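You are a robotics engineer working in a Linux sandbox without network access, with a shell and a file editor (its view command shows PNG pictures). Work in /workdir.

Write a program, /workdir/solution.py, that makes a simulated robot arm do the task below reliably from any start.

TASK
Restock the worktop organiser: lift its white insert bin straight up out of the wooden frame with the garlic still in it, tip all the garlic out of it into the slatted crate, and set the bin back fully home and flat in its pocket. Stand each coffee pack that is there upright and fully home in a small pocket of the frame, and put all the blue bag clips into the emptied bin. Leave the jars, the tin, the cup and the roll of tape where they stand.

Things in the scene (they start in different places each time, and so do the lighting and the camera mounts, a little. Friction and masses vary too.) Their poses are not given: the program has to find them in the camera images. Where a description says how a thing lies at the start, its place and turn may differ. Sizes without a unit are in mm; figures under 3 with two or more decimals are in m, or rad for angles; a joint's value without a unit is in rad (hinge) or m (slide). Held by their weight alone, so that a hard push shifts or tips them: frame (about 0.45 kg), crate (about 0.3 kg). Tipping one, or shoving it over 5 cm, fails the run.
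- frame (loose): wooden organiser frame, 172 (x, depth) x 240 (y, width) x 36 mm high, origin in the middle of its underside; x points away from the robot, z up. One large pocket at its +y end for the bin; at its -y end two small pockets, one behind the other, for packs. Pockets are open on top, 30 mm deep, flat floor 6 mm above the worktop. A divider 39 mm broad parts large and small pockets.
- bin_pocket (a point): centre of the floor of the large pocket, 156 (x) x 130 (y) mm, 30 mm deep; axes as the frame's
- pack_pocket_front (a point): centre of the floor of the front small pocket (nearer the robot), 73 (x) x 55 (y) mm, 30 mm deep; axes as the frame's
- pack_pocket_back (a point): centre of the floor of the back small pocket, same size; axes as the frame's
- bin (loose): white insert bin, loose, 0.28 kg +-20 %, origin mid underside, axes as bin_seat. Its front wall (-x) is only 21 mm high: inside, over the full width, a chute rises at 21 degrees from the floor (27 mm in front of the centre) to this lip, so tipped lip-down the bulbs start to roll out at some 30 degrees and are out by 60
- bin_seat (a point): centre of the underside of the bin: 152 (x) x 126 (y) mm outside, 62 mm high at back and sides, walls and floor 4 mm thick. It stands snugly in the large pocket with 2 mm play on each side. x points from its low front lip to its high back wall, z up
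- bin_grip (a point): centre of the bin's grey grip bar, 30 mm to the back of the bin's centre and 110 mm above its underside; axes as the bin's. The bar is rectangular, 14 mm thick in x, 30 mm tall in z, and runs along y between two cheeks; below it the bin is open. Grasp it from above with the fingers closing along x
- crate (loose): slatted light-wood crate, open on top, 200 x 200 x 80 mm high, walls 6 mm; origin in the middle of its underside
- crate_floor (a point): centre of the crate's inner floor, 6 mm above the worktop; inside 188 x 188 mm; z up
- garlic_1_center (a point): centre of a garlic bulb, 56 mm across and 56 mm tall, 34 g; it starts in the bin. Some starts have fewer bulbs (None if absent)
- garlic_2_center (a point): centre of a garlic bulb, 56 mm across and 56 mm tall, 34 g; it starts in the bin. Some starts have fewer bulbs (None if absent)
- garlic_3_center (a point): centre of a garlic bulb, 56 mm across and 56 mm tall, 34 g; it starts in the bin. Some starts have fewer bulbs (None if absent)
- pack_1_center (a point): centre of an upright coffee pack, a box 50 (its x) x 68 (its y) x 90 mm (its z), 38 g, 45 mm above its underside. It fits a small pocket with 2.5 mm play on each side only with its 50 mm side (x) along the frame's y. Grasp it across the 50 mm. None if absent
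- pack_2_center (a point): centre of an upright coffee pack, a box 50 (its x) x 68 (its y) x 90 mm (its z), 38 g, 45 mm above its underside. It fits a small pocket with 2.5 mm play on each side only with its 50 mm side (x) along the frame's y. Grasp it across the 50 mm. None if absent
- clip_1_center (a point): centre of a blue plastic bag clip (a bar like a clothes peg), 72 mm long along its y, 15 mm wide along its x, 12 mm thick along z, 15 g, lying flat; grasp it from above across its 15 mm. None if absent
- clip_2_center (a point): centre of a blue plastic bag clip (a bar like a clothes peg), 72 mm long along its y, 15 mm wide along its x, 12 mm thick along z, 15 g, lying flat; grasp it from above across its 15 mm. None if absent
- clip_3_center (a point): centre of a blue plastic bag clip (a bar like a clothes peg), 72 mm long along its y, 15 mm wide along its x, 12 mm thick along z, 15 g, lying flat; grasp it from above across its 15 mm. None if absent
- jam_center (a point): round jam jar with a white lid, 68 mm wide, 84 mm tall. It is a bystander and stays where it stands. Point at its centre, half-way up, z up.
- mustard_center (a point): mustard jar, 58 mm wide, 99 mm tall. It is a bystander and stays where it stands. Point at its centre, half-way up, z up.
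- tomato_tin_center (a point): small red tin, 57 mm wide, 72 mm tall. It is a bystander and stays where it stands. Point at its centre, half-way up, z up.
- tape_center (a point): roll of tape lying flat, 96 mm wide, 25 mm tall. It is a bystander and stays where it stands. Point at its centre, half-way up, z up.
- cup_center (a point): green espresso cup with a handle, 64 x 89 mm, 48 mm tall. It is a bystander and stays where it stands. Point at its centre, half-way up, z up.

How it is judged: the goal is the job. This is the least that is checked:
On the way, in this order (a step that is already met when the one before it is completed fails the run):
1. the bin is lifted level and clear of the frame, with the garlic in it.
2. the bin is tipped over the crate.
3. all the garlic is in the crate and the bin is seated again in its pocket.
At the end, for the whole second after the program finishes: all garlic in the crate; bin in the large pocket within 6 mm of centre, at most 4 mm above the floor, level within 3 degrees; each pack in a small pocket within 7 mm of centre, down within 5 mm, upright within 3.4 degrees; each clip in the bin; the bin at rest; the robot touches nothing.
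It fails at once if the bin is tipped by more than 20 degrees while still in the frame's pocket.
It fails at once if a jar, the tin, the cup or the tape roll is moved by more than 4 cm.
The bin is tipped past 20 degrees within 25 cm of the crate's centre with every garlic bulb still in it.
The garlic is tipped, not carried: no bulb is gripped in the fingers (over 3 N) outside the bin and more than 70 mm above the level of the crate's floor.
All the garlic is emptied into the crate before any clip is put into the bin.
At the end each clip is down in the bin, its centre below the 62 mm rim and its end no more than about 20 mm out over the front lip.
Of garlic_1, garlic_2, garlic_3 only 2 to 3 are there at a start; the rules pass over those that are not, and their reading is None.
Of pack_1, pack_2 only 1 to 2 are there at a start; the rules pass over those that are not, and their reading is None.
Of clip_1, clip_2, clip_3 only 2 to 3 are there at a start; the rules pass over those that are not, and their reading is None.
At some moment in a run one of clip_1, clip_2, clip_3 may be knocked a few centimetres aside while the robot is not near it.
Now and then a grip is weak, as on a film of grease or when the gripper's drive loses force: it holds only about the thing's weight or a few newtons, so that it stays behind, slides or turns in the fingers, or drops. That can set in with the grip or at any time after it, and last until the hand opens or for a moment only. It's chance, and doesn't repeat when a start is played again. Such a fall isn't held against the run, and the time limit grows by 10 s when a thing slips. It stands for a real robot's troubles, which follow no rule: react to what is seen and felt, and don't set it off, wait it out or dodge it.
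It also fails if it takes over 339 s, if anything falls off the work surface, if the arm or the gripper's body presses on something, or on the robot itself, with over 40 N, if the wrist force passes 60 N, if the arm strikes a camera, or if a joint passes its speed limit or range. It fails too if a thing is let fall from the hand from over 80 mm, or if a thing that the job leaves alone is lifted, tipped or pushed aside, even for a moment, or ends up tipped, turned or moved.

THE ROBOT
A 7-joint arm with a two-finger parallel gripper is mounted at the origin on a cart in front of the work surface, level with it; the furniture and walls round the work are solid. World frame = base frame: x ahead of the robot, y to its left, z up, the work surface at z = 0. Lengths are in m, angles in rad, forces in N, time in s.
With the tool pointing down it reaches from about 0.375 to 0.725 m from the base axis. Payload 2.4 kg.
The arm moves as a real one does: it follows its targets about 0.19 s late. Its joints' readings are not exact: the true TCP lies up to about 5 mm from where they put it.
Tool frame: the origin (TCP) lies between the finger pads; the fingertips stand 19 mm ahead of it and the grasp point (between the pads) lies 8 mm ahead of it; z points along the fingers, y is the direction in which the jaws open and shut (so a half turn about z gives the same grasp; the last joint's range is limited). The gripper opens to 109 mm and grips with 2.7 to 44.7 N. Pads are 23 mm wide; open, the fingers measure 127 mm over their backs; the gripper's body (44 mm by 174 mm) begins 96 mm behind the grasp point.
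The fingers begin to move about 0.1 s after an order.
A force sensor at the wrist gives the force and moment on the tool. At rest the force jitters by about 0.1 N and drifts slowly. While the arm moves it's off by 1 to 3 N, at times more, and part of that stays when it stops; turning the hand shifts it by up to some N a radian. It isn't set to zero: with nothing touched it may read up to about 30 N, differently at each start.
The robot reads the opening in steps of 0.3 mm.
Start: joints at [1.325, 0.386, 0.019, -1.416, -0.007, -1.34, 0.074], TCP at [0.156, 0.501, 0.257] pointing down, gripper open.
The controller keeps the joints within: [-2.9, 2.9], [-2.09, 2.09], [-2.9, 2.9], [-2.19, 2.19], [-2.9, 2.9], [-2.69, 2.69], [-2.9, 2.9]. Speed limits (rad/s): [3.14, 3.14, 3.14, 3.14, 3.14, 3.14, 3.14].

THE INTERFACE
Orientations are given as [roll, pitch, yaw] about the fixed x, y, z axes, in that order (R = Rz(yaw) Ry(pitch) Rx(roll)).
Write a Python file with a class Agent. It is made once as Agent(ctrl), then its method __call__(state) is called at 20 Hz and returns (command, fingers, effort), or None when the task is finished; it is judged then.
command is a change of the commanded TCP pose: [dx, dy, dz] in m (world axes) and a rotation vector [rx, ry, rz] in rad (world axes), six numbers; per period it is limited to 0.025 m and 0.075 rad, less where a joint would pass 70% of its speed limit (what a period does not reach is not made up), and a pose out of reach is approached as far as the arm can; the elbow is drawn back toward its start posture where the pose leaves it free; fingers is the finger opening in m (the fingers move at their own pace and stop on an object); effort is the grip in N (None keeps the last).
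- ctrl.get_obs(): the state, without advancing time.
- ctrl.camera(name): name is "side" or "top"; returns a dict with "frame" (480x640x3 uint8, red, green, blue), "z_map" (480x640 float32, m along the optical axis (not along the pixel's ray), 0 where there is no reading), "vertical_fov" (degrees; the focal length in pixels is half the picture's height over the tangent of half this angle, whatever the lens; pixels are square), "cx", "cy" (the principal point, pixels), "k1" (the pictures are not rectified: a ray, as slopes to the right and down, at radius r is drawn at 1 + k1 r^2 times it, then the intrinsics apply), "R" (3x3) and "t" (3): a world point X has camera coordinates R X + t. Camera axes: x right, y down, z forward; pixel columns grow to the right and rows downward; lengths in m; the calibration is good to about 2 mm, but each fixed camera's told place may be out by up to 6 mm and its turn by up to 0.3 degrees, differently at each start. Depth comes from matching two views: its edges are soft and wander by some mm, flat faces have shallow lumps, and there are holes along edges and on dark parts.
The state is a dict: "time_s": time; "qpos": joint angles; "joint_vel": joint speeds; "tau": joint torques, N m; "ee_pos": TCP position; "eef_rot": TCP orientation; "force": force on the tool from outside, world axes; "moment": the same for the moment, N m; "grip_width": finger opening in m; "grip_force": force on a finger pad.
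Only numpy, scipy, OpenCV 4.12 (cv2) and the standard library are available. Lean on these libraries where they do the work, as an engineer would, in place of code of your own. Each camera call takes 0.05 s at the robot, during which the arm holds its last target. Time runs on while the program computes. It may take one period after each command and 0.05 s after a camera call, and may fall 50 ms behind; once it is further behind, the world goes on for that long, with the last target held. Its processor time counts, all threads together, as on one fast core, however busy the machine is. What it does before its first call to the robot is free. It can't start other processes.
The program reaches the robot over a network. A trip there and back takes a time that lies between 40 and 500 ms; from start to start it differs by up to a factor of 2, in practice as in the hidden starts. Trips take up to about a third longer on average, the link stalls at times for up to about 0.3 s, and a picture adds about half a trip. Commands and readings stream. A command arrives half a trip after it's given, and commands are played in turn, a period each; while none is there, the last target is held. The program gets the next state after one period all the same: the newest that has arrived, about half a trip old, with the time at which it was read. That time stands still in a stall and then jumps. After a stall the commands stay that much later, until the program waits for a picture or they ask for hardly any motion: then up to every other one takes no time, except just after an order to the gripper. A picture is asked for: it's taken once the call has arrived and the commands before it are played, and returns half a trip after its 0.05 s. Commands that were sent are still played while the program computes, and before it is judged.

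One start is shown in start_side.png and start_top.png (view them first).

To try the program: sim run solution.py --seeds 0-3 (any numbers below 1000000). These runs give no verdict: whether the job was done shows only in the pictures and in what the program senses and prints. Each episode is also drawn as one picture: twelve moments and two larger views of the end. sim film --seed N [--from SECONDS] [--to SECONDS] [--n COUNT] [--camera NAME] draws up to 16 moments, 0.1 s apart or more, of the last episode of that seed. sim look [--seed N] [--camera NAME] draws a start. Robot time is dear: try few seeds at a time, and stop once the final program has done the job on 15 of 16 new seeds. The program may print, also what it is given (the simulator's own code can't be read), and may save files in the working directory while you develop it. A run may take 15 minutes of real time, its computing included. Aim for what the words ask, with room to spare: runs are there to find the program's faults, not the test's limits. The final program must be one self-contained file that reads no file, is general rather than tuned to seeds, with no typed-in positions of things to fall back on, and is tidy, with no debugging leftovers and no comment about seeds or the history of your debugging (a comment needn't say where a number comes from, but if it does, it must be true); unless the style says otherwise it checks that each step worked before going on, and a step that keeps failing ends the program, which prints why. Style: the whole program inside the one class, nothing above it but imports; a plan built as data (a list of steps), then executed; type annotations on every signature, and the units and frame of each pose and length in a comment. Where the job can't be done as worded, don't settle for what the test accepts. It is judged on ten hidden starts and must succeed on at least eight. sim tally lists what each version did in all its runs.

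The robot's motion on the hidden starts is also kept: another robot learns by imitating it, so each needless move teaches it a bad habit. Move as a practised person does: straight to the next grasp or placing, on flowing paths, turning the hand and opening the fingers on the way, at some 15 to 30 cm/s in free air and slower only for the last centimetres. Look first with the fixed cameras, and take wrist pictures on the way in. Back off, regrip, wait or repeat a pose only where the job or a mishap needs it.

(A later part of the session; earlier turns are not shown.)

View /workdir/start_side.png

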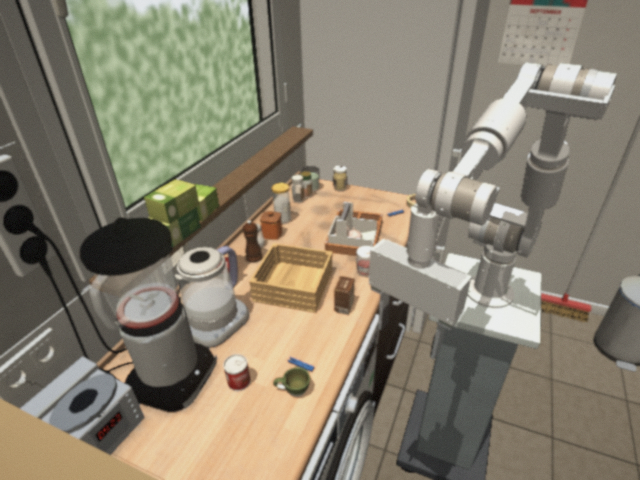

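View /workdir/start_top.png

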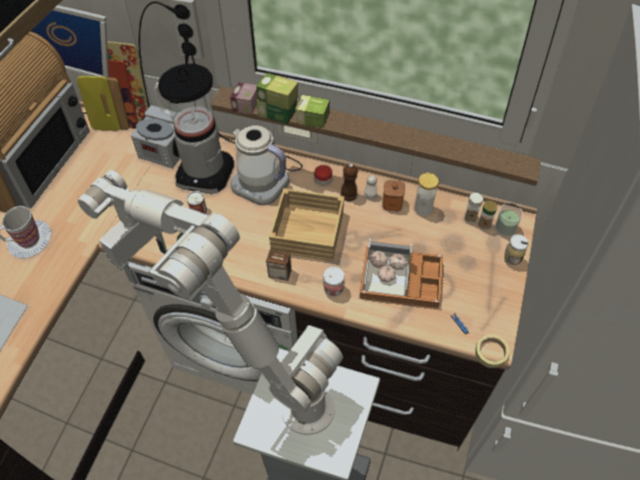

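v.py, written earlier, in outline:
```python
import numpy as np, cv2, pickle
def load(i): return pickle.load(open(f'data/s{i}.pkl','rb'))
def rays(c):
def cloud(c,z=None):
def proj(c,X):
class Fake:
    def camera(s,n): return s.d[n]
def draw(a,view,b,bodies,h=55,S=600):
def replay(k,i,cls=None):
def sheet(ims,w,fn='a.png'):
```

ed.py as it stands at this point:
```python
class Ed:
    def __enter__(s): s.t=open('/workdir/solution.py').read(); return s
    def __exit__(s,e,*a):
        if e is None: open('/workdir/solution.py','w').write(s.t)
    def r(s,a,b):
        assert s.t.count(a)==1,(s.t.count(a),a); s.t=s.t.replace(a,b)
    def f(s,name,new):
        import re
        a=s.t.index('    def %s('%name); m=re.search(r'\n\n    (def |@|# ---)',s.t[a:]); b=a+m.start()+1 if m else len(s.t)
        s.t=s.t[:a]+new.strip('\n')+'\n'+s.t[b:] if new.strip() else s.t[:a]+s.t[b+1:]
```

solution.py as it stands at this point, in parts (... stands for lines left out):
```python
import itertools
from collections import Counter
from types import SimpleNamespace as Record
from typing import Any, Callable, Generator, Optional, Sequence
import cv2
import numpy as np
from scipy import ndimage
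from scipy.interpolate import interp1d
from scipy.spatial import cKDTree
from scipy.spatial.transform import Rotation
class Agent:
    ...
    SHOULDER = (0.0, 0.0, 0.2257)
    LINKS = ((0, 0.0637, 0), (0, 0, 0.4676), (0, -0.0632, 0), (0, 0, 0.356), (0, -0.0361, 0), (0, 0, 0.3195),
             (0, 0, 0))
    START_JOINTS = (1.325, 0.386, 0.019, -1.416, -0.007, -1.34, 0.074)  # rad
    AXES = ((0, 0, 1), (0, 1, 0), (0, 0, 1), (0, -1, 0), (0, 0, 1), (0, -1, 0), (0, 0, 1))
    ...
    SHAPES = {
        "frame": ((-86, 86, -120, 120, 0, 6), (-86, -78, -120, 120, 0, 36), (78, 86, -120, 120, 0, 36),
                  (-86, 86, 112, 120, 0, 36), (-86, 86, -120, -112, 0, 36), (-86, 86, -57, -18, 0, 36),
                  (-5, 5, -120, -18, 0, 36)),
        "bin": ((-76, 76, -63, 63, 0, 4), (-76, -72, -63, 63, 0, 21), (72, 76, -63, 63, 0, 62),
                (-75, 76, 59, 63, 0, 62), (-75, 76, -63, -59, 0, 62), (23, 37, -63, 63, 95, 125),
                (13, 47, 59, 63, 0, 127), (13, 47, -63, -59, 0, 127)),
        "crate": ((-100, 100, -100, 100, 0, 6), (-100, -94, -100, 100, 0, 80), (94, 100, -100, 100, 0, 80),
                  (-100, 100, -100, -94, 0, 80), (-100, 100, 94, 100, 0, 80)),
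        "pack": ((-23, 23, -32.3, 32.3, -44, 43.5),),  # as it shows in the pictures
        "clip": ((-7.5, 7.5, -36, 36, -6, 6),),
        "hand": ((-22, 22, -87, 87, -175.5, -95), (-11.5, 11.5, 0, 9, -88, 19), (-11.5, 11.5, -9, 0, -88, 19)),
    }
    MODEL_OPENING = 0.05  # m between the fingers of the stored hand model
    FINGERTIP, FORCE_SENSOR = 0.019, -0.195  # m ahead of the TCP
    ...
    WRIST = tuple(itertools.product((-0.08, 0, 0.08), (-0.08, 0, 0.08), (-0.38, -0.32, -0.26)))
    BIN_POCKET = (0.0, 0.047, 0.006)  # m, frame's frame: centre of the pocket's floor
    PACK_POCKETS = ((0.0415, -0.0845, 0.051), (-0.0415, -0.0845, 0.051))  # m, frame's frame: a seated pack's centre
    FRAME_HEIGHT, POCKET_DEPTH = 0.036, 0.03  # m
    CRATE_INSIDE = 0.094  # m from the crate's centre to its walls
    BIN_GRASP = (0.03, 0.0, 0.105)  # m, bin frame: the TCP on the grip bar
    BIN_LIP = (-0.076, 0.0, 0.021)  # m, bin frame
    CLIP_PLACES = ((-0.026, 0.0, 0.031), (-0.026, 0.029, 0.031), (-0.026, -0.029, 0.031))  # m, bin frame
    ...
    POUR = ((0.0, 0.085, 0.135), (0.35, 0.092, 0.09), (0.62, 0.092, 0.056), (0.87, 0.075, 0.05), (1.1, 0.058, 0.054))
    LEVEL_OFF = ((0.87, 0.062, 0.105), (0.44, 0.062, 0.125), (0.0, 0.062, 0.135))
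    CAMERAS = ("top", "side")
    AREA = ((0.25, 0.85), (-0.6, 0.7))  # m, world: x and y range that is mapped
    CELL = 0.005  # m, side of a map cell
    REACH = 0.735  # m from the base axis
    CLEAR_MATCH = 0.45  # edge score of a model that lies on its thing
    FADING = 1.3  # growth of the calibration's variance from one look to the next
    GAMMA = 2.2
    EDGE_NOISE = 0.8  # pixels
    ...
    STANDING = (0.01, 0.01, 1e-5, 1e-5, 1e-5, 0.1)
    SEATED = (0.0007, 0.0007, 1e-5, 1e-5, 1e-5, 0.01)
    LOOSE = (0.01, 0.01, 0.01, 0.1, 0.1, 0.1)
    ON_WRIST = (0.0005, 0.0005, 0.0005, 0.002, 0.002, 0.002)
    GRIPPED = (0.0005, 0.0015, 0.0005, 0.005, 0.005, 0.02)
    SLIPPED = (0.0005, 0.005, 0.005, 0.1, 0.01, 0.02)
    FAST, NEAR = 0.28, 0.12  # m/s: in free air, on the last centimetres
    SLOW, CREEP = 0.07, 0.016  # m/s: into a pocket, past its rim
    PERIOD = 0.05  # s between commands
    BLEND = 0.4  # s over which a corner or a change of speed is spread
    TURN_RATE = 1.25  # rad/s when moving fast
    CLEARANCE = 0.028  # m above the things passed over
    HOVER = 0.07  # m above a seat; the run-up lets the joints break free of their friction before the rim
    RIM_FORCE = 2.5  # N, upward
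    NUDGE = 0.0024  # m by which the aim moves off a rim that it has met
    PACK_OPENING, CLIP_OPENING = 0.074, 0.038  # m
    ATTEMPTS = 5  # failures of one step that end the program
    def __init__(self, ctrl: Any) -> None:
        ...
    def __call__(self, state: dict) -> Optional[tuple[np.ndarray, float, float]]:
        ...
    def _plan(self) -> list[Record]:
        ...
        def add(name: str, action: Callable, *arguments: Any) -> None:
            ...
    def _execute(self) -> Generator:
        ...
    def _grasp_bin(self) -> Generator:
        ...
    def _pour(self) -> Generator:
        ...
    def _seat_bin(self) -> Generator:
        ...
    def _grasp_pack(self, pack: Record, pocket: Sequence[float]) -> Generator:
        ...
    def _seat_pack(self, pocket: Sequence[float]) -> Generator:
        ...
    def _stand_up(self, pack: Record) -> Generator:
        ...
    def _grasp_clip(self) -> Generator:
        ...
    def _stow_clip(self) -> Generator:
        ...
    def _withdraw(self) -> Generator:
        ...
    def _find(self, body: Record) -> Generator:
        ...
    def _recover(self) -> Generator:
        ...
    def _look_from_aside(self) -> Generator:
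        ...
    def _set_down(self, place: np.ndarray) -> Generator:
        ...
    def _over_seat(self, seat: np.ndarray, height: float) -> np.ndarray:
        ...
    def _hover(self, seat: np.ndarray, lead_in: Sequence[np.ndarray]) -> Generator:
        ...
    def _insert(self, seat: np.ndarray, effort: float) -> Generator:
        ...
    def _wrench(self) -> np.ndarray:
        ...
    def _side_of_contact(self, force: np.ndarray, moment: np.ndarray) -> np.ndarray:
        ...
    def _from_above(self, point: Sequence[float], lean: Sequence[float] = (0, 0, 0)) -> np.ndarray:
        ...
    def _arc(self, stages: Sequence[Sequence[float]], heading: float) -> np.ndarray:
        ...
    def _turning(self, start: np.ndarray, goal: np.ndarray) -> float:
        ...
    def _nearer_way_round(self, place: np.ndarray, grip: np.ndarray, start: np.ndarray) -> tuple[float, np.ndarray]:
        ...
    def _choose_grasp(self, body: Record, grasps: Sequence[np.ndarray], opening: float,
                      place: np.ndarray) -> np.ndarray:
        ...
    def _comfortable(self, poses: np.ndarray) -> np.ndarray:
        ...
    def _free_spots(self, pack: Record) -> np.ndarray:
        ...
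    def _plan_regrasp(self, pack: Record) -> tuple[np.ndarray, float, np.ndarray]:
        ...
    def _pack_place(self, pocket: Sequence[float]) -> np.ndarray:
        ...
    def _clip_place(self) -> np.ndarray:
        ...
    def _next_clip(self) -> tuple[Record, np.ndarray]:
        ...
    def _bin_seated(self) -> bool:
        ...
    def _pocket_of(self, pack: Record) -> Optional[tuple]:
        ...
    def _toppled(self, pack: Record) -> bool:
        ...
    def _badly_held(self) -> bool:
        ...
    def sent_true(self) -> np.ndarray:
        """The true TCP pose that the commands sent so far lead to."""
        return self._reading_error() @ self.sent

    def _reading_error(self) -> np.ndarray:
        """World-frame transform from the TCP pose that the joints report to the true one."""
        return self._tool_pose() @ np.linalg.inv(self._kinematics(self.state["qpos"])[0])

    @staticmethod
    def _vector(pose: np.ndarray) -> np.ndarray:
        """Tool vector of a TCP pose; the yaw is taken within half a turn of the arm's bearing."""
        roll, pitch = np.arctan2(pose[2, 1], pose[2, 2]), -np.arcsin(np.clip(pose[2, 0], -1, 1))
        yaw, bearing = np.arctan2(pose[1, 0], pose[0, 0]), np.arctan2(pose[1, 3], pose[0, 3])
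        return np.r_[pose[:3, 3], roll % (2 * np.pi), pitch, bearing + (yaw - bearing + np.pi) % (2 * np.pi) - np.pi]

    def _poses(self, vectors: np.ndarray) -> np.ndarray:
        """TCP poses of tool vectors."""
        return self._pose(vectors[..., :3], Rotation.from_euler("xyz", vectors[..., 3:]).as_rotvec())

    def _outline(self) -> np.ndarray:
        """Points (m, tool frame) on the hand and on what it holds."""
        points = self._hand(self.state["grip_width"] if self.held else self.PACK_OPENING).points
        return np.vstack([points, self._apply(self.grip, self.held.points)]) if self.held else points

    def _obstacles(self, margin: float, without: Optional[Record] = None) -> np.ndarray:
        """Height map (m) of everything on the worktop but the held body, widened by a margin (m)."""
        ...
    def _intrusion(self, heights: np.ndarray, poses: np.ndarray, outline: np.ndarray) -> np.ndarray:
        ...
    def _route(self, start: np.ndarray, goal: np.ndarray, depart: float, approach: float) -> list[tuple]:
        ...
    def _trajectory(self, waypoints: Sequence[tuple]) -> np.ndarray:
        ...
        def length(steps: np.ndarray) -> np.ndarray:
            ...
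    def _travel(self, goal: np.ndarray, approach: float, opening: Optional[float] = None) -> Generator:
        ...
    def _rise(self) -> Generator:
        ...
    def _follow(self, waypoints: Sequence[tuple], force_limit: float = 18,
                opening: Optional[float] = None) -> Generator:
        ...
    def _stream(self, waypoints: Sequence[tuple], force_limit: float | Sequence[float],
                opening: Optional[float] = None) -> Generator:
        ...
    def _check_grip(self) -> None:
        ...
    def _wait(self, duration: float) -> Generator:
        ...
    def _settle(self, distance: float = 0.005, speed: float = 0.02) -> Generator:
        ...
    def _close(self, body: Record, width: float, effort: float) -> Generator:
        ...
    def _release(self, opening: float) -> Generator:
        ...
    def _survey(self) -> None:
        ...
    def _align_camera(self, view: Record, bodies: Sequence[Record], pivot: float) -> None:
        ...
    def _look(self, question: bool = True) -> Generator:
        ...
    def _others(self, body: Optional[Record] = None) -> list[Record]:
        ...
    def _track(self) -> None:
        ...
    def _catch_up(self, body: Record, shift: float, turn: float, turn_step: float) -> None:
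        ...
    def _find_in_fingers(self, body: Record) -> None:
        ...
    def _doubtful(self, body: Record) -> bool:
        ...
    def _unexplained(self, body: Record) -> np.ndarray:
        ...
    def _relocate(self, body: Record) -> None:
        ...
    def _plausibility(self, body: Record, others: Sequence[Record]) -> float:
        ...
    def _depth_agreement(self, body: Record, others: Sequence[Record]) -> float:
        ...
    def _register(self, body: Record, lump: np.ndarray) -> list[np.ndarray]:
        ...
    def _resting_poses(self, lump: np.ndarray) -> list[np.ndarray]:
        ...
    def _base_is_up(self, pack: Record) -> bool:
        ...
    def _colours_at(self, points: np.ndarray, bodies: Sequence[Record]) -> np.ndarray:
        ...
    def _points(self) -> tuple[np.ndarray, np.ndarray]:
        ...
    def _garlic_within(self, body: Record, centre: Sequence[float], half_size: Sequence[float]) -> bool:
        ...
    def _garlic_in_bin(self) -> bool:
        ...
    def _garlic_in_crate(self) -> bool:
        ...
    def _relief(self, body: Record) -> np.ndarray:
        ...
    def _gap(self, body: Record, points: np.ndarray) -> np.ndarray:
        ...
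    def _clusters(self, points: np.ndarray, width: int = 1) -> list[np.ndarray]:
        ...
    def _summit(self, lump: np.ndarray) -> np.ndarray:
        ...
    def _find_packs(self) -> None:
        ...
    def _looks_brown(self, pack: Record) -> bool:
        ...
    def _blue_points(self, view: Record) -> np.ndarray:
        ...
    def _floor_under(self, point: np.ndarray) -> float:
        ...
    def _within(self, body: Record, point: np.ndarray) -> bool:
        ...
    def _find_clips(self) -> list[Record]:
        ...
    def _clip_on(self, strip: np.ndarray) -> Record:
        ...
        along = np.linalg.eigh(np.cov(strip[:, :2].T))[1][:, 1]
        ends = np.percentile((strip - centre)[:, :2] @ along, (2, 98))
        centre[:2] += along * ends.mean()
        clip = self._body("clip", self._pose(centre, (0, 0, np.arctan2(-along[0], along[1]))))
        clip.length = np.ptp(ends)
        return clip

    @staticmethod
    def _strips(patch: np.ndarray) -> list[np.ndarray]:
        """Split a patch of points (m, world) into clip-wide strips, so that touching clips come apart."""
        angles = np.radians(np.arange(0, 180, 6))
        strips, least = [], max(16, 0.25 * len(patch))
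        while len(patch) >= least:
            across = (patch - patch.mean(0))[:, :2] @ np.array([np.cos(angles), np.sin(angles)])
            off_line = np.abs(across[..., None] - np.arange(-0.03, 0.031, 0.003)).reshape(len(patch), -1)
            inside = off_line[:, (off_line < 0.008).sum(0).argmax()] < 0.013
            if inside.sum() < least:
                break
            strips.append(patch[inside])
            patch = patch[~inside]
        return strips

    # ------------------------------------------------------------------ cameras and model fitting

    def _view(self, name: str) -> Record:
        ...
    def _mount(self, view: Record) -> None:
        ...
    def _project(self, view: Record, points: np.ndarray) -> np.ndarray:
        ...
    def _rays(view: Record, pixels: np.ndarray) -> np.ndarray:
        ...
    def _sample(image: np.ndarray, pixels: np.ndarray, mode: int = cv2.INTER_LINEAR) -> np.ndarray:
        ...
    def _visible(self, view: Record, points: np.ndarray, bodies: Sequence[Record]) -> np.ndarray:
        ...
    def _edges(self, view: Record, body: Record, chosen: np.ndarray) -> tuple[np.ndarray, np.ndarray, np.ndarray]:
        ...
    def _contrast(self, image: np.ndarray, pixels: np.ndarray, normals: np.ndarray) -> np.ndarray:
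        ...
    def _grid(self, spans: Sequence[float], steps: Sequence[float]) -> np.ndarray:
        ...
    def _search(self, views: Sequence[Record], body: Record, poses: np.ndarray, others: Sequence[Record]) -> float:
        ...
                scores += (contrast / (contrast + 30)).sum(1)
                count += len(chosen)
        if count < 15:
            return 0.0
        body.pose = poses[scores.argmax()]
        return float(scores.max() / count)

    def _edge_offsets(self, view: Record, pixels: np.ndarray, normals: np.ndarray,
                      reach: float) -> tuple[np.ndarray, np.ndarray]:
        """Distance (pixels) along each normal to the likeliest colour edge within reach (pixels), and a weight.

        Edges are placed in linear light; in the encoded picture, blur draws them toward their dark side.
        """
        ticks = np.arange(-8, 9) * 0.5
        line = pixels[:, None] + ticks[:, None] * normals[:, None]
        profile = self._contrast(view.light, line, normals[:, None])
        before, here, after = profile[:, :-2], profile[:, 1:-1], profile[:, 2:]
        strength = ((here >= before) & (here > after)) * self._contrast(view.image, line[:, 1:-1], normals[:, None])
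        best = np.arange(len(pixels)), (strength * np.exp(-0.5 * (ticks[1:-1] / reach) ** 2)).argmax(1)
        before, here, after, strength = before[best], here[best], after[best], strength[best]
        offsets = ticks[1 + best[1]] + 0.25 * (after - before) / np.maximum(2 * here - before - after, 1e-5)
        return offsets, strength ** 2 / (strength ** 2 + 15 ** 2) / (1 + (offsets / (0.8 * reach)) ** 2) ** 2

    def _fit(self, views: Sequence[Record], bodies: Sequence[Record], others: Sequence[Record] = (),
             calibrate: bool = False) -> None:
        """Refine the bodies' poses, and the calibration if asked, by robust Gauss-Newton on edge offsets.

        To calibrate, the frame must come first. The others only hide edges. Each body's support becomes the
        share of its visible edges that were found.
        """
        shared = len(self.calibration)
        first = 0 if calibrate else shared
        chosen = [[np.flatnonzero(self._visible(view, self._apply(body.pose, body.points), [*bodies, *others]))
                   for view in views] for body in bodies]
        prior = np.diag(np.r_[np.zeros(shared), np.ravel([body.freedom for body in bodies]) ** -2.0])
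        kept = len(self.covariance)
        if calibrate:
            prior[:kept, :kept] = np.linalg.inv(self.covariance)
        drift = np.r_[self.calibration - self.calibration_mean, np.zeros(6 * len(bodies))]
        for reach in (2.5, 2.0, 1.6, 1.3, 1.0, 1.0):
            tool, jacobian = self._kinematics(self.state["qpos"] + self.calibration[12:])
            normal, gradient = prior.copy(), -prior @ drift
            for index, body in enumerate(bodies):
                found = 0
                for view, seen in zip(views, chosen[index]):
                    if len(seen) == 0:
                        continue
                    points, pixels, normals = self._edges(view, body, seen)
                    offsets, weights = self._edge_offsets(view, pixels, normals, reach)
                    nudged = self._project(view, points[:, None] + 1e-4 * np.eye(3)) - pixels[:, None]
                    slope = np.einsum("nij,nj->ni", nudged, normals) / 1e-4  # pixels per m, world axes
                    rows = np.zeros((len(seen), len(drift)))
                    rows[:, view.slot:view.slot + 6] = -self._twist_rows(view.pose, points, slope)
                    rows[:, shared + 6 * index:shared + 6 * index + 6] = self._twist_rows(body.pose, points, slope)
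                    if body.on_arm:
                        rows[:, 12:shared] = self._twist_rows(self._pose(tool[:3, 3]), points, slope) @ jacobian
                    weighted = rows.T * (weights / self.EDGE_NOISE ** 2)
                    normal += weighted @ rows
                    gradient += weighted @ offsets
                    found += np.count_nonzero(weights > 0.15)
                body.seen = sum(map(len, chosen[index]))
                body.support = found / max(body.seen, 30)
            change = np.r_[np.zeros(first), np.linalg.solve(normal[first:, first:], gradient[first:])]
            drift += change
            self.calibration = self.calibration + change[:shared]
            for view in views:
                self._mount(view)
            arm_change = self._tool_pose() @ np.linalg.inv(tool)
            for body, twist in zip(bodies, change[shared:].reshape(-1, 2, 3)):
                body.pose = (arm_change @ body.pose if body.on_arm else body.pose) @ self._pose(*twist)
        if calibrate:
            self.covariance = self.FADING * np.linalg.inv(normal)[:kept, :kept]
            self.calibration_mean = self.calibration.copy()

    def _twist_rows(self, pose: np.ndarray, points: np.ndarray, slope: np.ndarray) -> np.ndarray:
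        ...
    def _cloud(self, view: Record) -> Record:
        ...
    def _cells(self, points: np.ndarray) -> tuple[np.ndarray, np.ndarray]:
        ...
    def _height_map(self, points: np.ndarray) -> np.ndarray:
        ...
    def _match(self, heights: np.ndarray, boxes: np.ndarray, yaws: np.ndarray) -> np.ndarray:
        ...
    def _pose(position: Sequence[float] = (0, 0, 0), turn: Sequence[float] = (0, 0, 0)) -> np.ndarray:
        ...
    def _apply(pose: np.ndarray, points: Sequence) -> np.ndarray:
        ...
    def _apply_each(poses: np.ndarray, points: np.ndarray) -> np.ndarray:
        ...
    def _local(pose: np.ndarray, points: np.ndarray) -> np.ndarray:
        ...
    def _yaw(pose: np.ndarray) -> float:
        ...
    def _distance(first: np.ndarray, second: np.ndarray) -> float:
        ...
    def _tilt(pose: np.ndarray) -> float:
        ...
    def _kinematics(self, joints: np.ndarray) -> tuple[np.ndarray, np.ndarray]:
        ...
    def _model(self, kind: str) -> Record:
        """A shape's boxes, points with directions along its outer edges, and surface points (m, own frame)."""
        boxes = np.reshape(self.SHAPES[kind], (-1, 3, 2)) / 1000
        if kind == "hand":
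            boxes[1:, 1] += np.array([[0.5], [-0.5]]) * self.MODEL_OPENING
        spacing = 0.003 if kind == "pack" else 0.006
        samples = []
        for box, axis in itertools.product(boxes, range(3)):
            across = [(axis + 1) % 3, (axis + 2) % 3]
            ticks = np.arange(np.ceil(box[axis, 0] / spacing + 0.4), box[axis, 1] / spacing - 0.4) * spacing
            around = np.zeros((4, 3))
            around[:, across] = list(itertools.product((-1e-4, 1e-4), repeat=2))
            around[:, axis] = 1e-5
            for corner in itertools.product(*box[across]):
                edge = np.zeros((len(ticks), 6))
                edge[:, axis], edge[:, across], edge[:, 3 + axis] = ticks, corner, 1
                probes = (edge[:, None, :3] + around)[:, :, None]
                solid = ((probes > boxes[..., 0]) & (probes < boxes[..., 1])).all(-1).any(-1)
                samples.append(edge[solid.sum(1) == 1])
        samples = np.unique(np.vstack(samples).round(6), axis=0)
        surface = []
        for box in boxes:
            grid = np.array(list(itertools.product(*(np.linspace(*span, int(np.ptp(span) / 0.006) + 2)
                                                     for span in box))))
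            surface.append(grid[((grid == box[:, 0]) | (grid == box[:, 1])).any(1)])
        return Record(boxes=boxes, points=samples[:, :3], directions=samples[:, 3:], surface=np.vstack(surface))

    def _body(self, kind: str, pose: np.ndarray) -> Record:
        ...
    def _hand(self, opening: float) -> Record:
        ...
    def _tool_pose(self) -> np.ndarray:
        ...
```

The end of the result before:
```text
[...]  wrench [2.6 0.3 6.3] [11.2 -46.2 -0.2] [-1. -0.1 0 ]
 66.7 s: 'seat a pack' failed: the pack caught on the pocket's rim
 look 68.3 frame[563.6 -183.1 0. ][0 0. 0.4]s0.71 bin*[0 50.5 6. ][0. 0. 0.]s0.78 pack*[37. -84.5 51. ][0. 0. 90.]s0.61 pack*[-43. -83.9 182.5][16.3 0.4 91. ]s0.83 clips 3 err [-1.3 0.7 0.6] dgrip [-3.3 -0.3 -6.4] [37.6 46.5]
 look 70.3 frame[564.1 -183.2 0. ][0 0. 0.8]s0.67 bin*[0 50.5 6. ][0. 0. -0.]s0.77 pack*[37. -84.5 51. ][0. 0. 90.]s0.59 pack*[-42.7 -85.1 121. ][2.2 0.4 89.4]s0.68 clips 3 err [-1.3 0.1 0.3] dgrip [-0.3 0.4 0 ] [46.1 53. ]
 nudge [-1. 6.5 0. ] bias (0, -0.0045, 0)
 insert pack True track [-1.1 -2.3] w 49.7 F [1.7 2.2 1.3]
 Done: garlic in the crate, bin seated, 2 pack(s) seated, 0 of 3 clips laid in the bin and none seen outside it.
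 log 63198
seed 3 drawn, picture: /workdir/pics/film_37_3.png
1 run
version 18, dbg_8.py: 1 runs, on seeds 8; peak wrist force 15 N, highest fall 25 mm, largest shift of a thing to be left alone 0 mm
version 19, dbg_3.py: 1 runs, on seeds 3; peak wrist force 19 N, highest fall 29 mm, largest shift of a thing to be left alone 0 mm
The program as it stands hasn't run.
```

```bash
cd /workdir && cat > t12.py <<'EOF'
from v import *
from solution import Agent
import sys,glob
def start(k):
    log,shots,snaps=pickle.load(open(f'data/run_{k}.pkl','rb'));f=Fake();a=Agent(f)
    def give(n):
        f.d={x[0]:dict(x[1],z_map=x[1]['z_map'].astype(np.float32)) for x in shots[n:n+2]};f.get_obs=lambda:shots[n+1][2];a.state=shots[n+1][2]
    return a,give,log,shots,snaps
K=dict(enumerate((60273,52522,51900,63198,62270,57909,85740,61472,53210)))
if __name__=='__main__':
  for s,k in K.items():
    a,give,log,shots,snaps=start(k);give(0);a._survey()
    rel=lambda:a._local(a.frame.pose,a.bin.pose[:3,3])*1000
    r0=rel();ims=[draw(a,v,a.frame,a._others(),52,750) for v in a.views]
    give(2);list(a._look(False));print(s,a.frame.pose[:2,3],r0,rel(),a.calibration[:12]*1000)
    if s==8: sheet(ims+[draw(a,v,a.frame,a._others(),52,750) for v in a.views],2)
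EOF
OMP_NUM_THREADS=1 python3 t12.py
```

View /workdir/a.png

```text
0 [0.56 0.2 ] [-0.3  45.57  6.  ] [-0.32 46.18  6.  ] [-0.17  3.64  0.28 -0.16 -2.22 -2.91  0.53 -1.81 -0.93  6.05 -0.3   1.45]
1 [ 0.52 -0.1 ] [ 1.28 46.67  6.  ] [ 1.15 47.1   6.  ] [ 4.37 -2.89  0.96  0.    2.31 -0.48  4.89 -0.52  4.1   0.05 -5.52  3.64]
2 [0.55 0.15] [-0.14 45.8   6.  ] [ 6.92 38.    6.  ] [-1.16  3.46  1.55 -2.23 -0.09 -2.49  4.38 -3.56 -1.86  2.17  3.57 -3.11]
3 [ 0.57 -0.19] [-0.59 47.52  6.  ] [-0.65 47.13  6.  ] [-0.9  -0.05  1.42  1.1  -1.41  2.37  3.9  -1.35  4.6  -3.3  -2.97 -0.26]
4 [0.62 0.18] [-0.31 46.48  6.  ] [-0.04 46.08  6.  ] [ 0.99 -1.71  3.95  3.59 -2.33 -3.04 -1.69  0.86 -5.17  4.24  2.63  0.87]
5 [ 0.5  -0.13] [-0.64 48.01  6.  ] [-0.63 47.53  6.  ] [-2.35 -2.64 -1.    1.03 -0.68 -2.73 -1.06 -1.25 -2.92  0.99  1.05 -0.11]
6 [0.6  0.14] [-0.13 47.12  6.  ] [-0.09 46.89  6.  ] [ 0.9   0.41  1.23  0.11 -0.5   3.68  3.14 -1.73  2.31  0.23 -2.35 -3.46]
7 [ 0.56 -0.19] [-0.39 49.25  6.  ] [-0.29 49.12  6.  ] [ 2.45 -2.99  2.76 -3.8  -0.73  1.08  2.94 -1.77  0.73  0.82 -0.49  2.38]
8 [0.54 0.13] [-0.42 50.08  6.  ] [-0.23 49.36  6.  ] [-2.59 -0.09  5.39  0.78 -0.3  -1.51  0.83  2.17 -0.2  -1.8  -4.09  2.99]
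```

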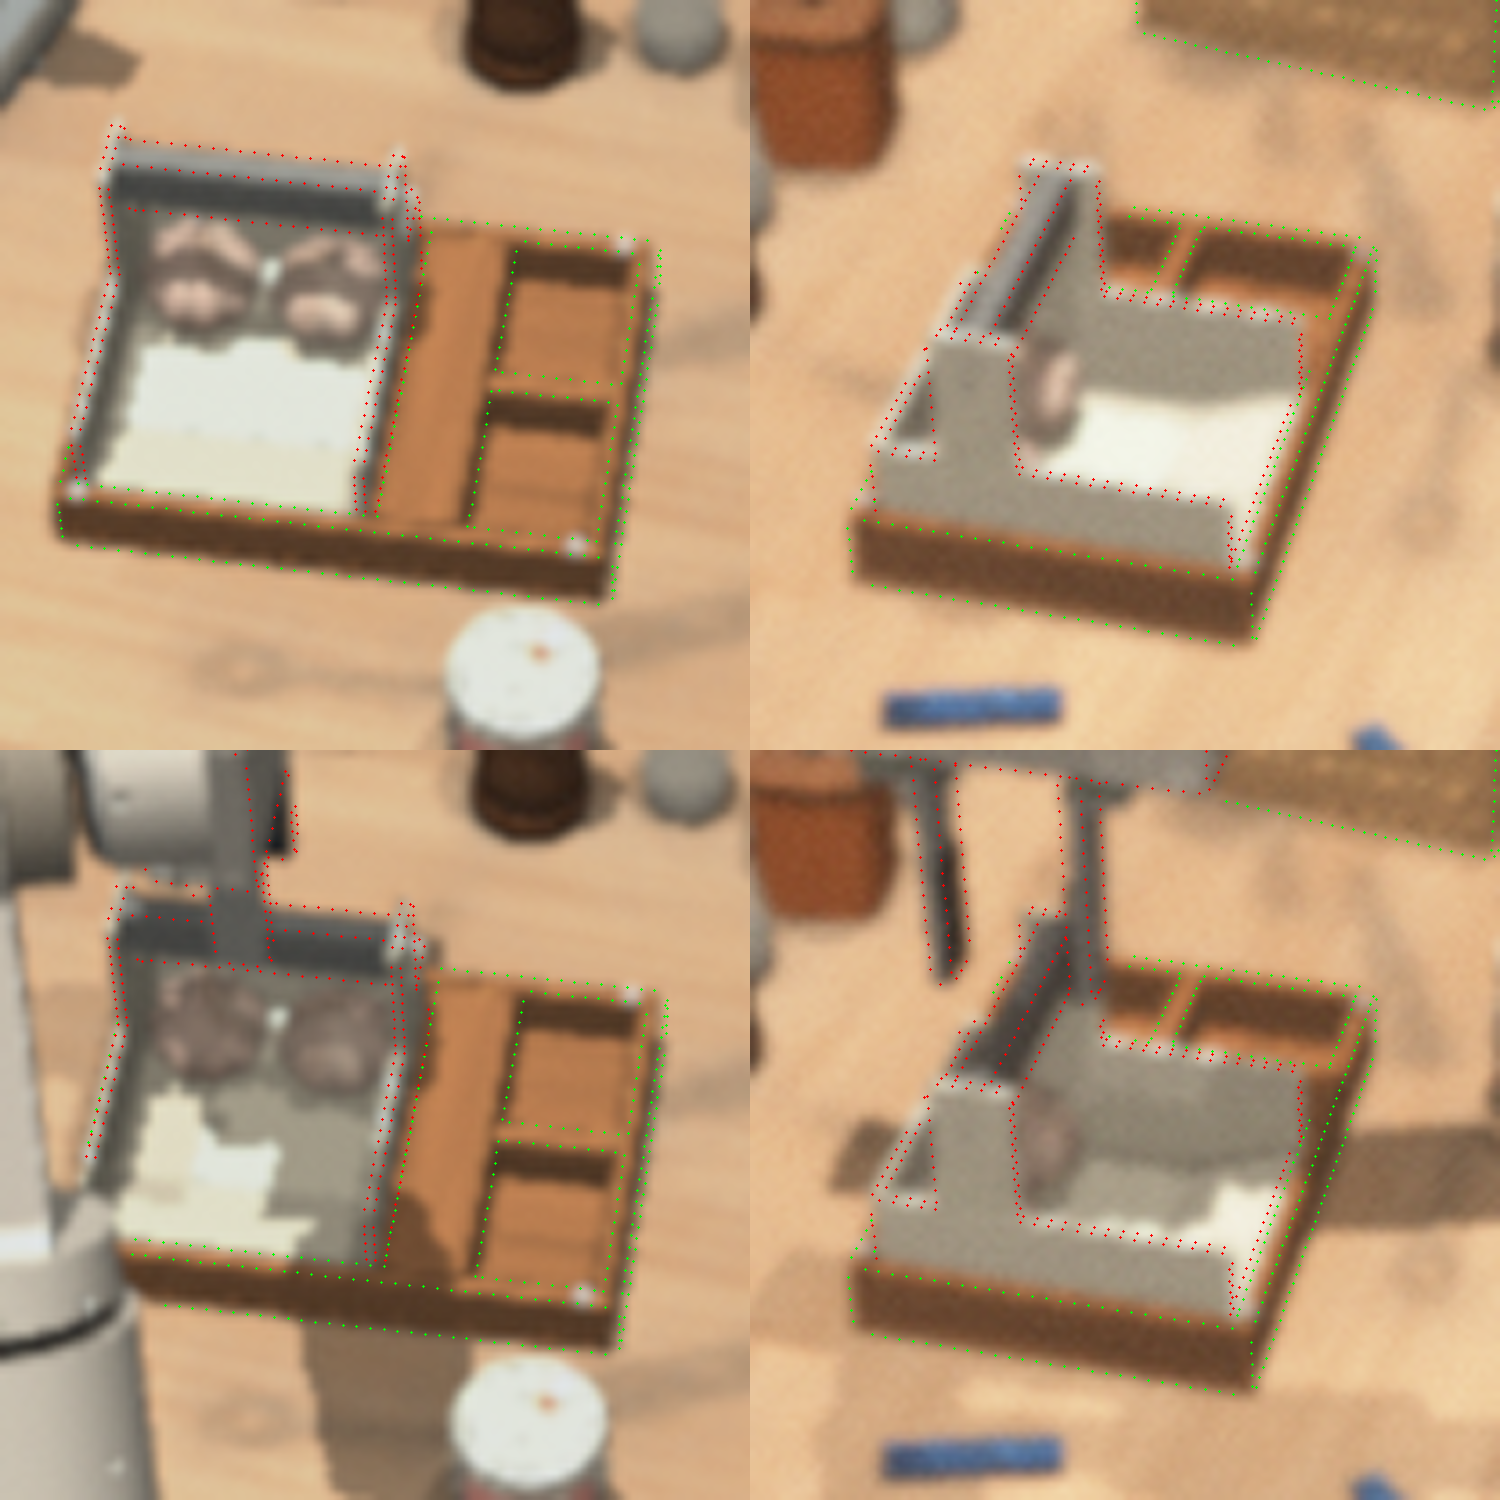

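```bash
cd /workdir && cp solution.py bak3.py && cat > e6.py <<'EOF'
from ed import Ed
with Ed() as e:
    e.r('''                edge = np.zeros((len(ticks), 6))
                edge[:, axis], edge[:, across], edge[:, 3 + axis] = ticks, corner, 1
''','''                edge = np.zeros((len(ticks), 6))
                edge[:, axis], edge[:, across], edge[:, 3 + axis] = ticks, corner, 1
''')
    e.r('''                samples.append(edge[solid.sum(1) == 1])
''','''                faces = -np.sign(around[solid.argmax(1), None]) * np.eye(3)[across]
                samples.append(np.c_[edge, faces.reshape(-1, 6)][solid.sum(1) == 1])
''')
    e.r('''        return Record(boxes=boxes, points=samples[:, :3], directions=samples[:, 3:], surface=np.vstack(surface))
''','''        return Record(boxes=boxes, points=samples[:, :3], directions=samples[:, 3:6],
                      faces=samples[:, 6:].reshape(-1, 2, 3), surface=np.vstack(surface))
''')
    e.r('''"""A shape's boxes, points with directions along its outer edges, and surface points (m, own frame)."""''',
        '''"""A shape's boxes, edge points (with direction and both face normals) and surface points (m, own frame)."""''')
    e.r('''                    offsets, weights = self._edge_offsets(view, pixels, normals, reach)
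''','')
    e.r('''# pixels per m, world axes
''','''# pixels per m, world axes
                    lit = self._lit_side(view, points, body.faces[seen] @ body.pose[:3, :3].T, slope)
                    offsets, weights = self._edge_offsets(view, pixels, normals, lit, reach)
''')
    e.r('''    def _edge_offsets(self, view: Record, pixels: np.ndarray, normals: np.ndarray,
''','''    @staticmethod
    def _lit_side(view: Record, points: np.ndarray, faces: np.ndarray, slope: np.ndarray) -> np.ndarray:
        """Way (+1 or -1 along the slope, 0 if unknown) to the brighter side of edge points (m, world).

        Where both faces (normals, world) of an edge show, one that looks up is brighter than one that does not.
        """
        both_show = (np.einsum("nij,nj->ni", faces, view.pose[:3, 3] - points) > 0).all(1)
        flank = faces[np.arange(len(faces)), faces[..., 2].argmin(1)]
        return -np.sign((flank * slope).sum(1)) * both_show * (faces[..., 2].max(1) > 0.95)

    def _edge_offsets(self, view: Record, pixels: np.ndarray, normals: np.ndarray, lit: np.ndarray,
''')
    e.r('''        best = np.arange(len(pixels)), (strength *''','''        brightness = self._sample(view.light, line).sum(2) * lit[:, None]
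        strength *= brightness[:, 2:] >= brightness[:, :-2]
        best = np.arange(len(pixels)), (strength *''')
    e.r('''        Edges are placed in linear light; in the encoded picture, blur draws them toward their dark side.
''','''        An edge must brighten toward its lit side, where that is known. Edges are placed in linear light; in the
        encoded picture, blur draws them toward their dark side.
''')
EOF
python3 e6.py; cat > t13.py <<'EOF'
from t12 import *
import solution,bak3
def pegs(a,v,show=None):
    out=[]
    for sx,sy in((1,-1),(-1,-1),(-1,1),(1,1)):
        c=np.array([.082*sx,.108*sy,.0365]);t=np.arange(-10,10.1,.25)/1000
        if not a._visible(v,a._apply(a.frame.pose,c+np.array([[0,0,.001],[.005,0,.001],[-.005,0,.001],[0,.005,.001],[0,-.005,.001]])),a._others()).all(): continue
        G=c+np.stack([*np.meshgrid(t,t,indexing='ij'),np.zeros((len(t),)*2)],-1)
        I=a._sample(v.light,a._project(v,a._apply(a.frame.pose,G)),cv2.INTER_CUBIC);q=cv2.GaussianBlur(I[...,2]-.3*I[...,0],(0,0),3)
        m=q[20:-20,20:-20];i,j=np.unravel_index(m.argmax(),m.shape)
        if 0<i<40 and 0<j<40 and m.max()>.06: out.append((t[i+20]*1000,t[j+20]*1000,sx,sy))
    return out
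def evaluate(cls,verbose=True):
    R=[];B=[]
    for s,k in K.items():
        if s==2: continue
        D=DATA[k];f=Fake();a=cls(f);f.d={x[0]:dict(x[1],z_map=x[1]['z_map'].astype(np.float32)) for x in D[1][:2]};a.state=D[1][1][2];a._survey()
        b=a._local(a.frame.pose,a.bin.pose[:3,3])[:2]*1000-(0,47);B.append(b);row=[pegs(a,a.views[0])];side=pegs(a,a.views[1])
        for i in range(min(5,len(D[2]))):
            a=replay(D,i,cls)
            for o in(a.frame,a.crate,a.bin,*a.packs): vars(o).update(vars(a.models[o.kind]))
            a.covariance[-6:,-6:]+=np.diag(np.square(a.STANDING));a.views=[a._view(n) for n in a.CAMERAS];a._track();row.append(pegs(a,a.views[0]));side+=pegs(a,a.views[1])
        R.append(np.array(sum(row,[])))
        if verbose: print(s,'bin',b,'top',R[-1].mean(0)[:2],'y by look',np.array([np.mean(r,0)[1] for r in row if r]),'side',np.mean(side,0)[:2] if side else '')
    A=np.vstack(R);print(cls.__name__,'bin rms',np.sqrt(np.mean(np.square(B),0)),'peg sd',np.std([r.mean(0)[:2] for r in R],0),[A[(A[:,2]==x)&(A[:,3]==y)].mean(0) for x,y in((1,-1),(-1,-1),(-1,1))])
DATA={k:pickle.load(open(f'data/run_{k}.pkl','rb')) for k in K.values()}
if __name__=='__main__':
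    evaluate(bak3.Agent);evaluate(solution.Agent)
EOF
OMP_NUM_THREADS=1 python3 t13.py
```

```text
0 bin [-0.3  -1.43] top [0.95 0.23] y by look [0.25 0.75 0.12 0.12 0.25 0.  ] side [ 0.93 -0.9 ]
1 bin [ 1.28 -0.33] top [1.08 0.4 ] y by look [ 0.75  0.75  0.69 -0.12 -0.25  0.  ] side 
3 bin [-0.59  0.52] top [0.77 0.07] y by look [-0.25  0.12  0.19  0.38 -0.38  0.38] side 
4 bin [-0.31 -0.52] top [0.67 0.87] y by look [0.83 1.12 0.62 0.75 0.83 1.25] side [ 1.42 -1.33]
5 bin [-0.64  1.01] top [0.58 1.08] y by look [1.88 1.88 0.56 1.   0.62 1.12] side [ 2.58 -3.5 ]
6 bin [-0.13  0.12] top [1.2  0.62] y by look [0.75 0.5  0.56 0.75 0.62 0.5 ] side [ 1.44 -1.84]
7 bin [-0.39  2.25] top [0.98 2.08] y by look [2.25 2.38 2.25 2.58 1.75 0.88] side 
8 bin [-0.42  3.08] top [0.77 3.23] y by look [4.   4.38 1.67 3.62 2.5  3.25] side [ 1.41 -1.05]
Agent bin rms [0.6  1.51] peg sd [0.2  1.01] [array([ 1.28,  1.  ,  1.  , -1.  ]), array([ 0.36,  1.33, -1.  , -1.  ]), array([ 0.92,  0.69, -1.  ,  1.  ])]
0 bin [-0.3  -0.55] top [0.97 0.33] y by look [0.58 0.75 0.12 0.12 0.25 0.  ] side [ 1.14 -0.69]
1 bin [ 0.02 -0.6 ] top [0.9  0.38] y by look [ 0.5   0.62  0.69  0.12 -0.25  0.  ] side 
3 bin [-0.56  0.51] top [0.77 0.2 ] y by look [-0.25  0.12  0.25  0.38  0.38  0.5 ] side 
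4 bin [-0.24 -0.25] top [0.65 0.87] y by look [0.92 1.12 0.62 0.75 0.75 1.25] side [ 1.42 -1.33]
5 bin [-0.75  0.28] top [0.62 0.45] y by look [1.12 1.   0.   0.25 0.   0.88] side [ 2.42 -4.  ]
6 bin [-0.12  0.18] top [1.17 0.6 ] y by look [0.75 0.5  0.5  0.75 0.62 0.5 ] side [ 1.38 -1.81]
7 bin [-0.37  1.08] top [1.   0.93] y by look [1.12 1.38 0.44 1.5  0.88 0.5 ] side 
8 bin [-0.02  0.73] top [0.81 1.85] y by look [1.5  2.75 1.25 1.75 2.25 2.75] side [ 1.36 -1.91]
Agent bin rms [0.38 0.59] peg sd [0.17 0.5 ] [array([ 1.29,  0.68,  1.  , -1.  ]), array([ 0.33,  0.89, -1.  , -1.  ]), array([ 0.9 ,  0.33, -1.  ,  1.  ])]
```

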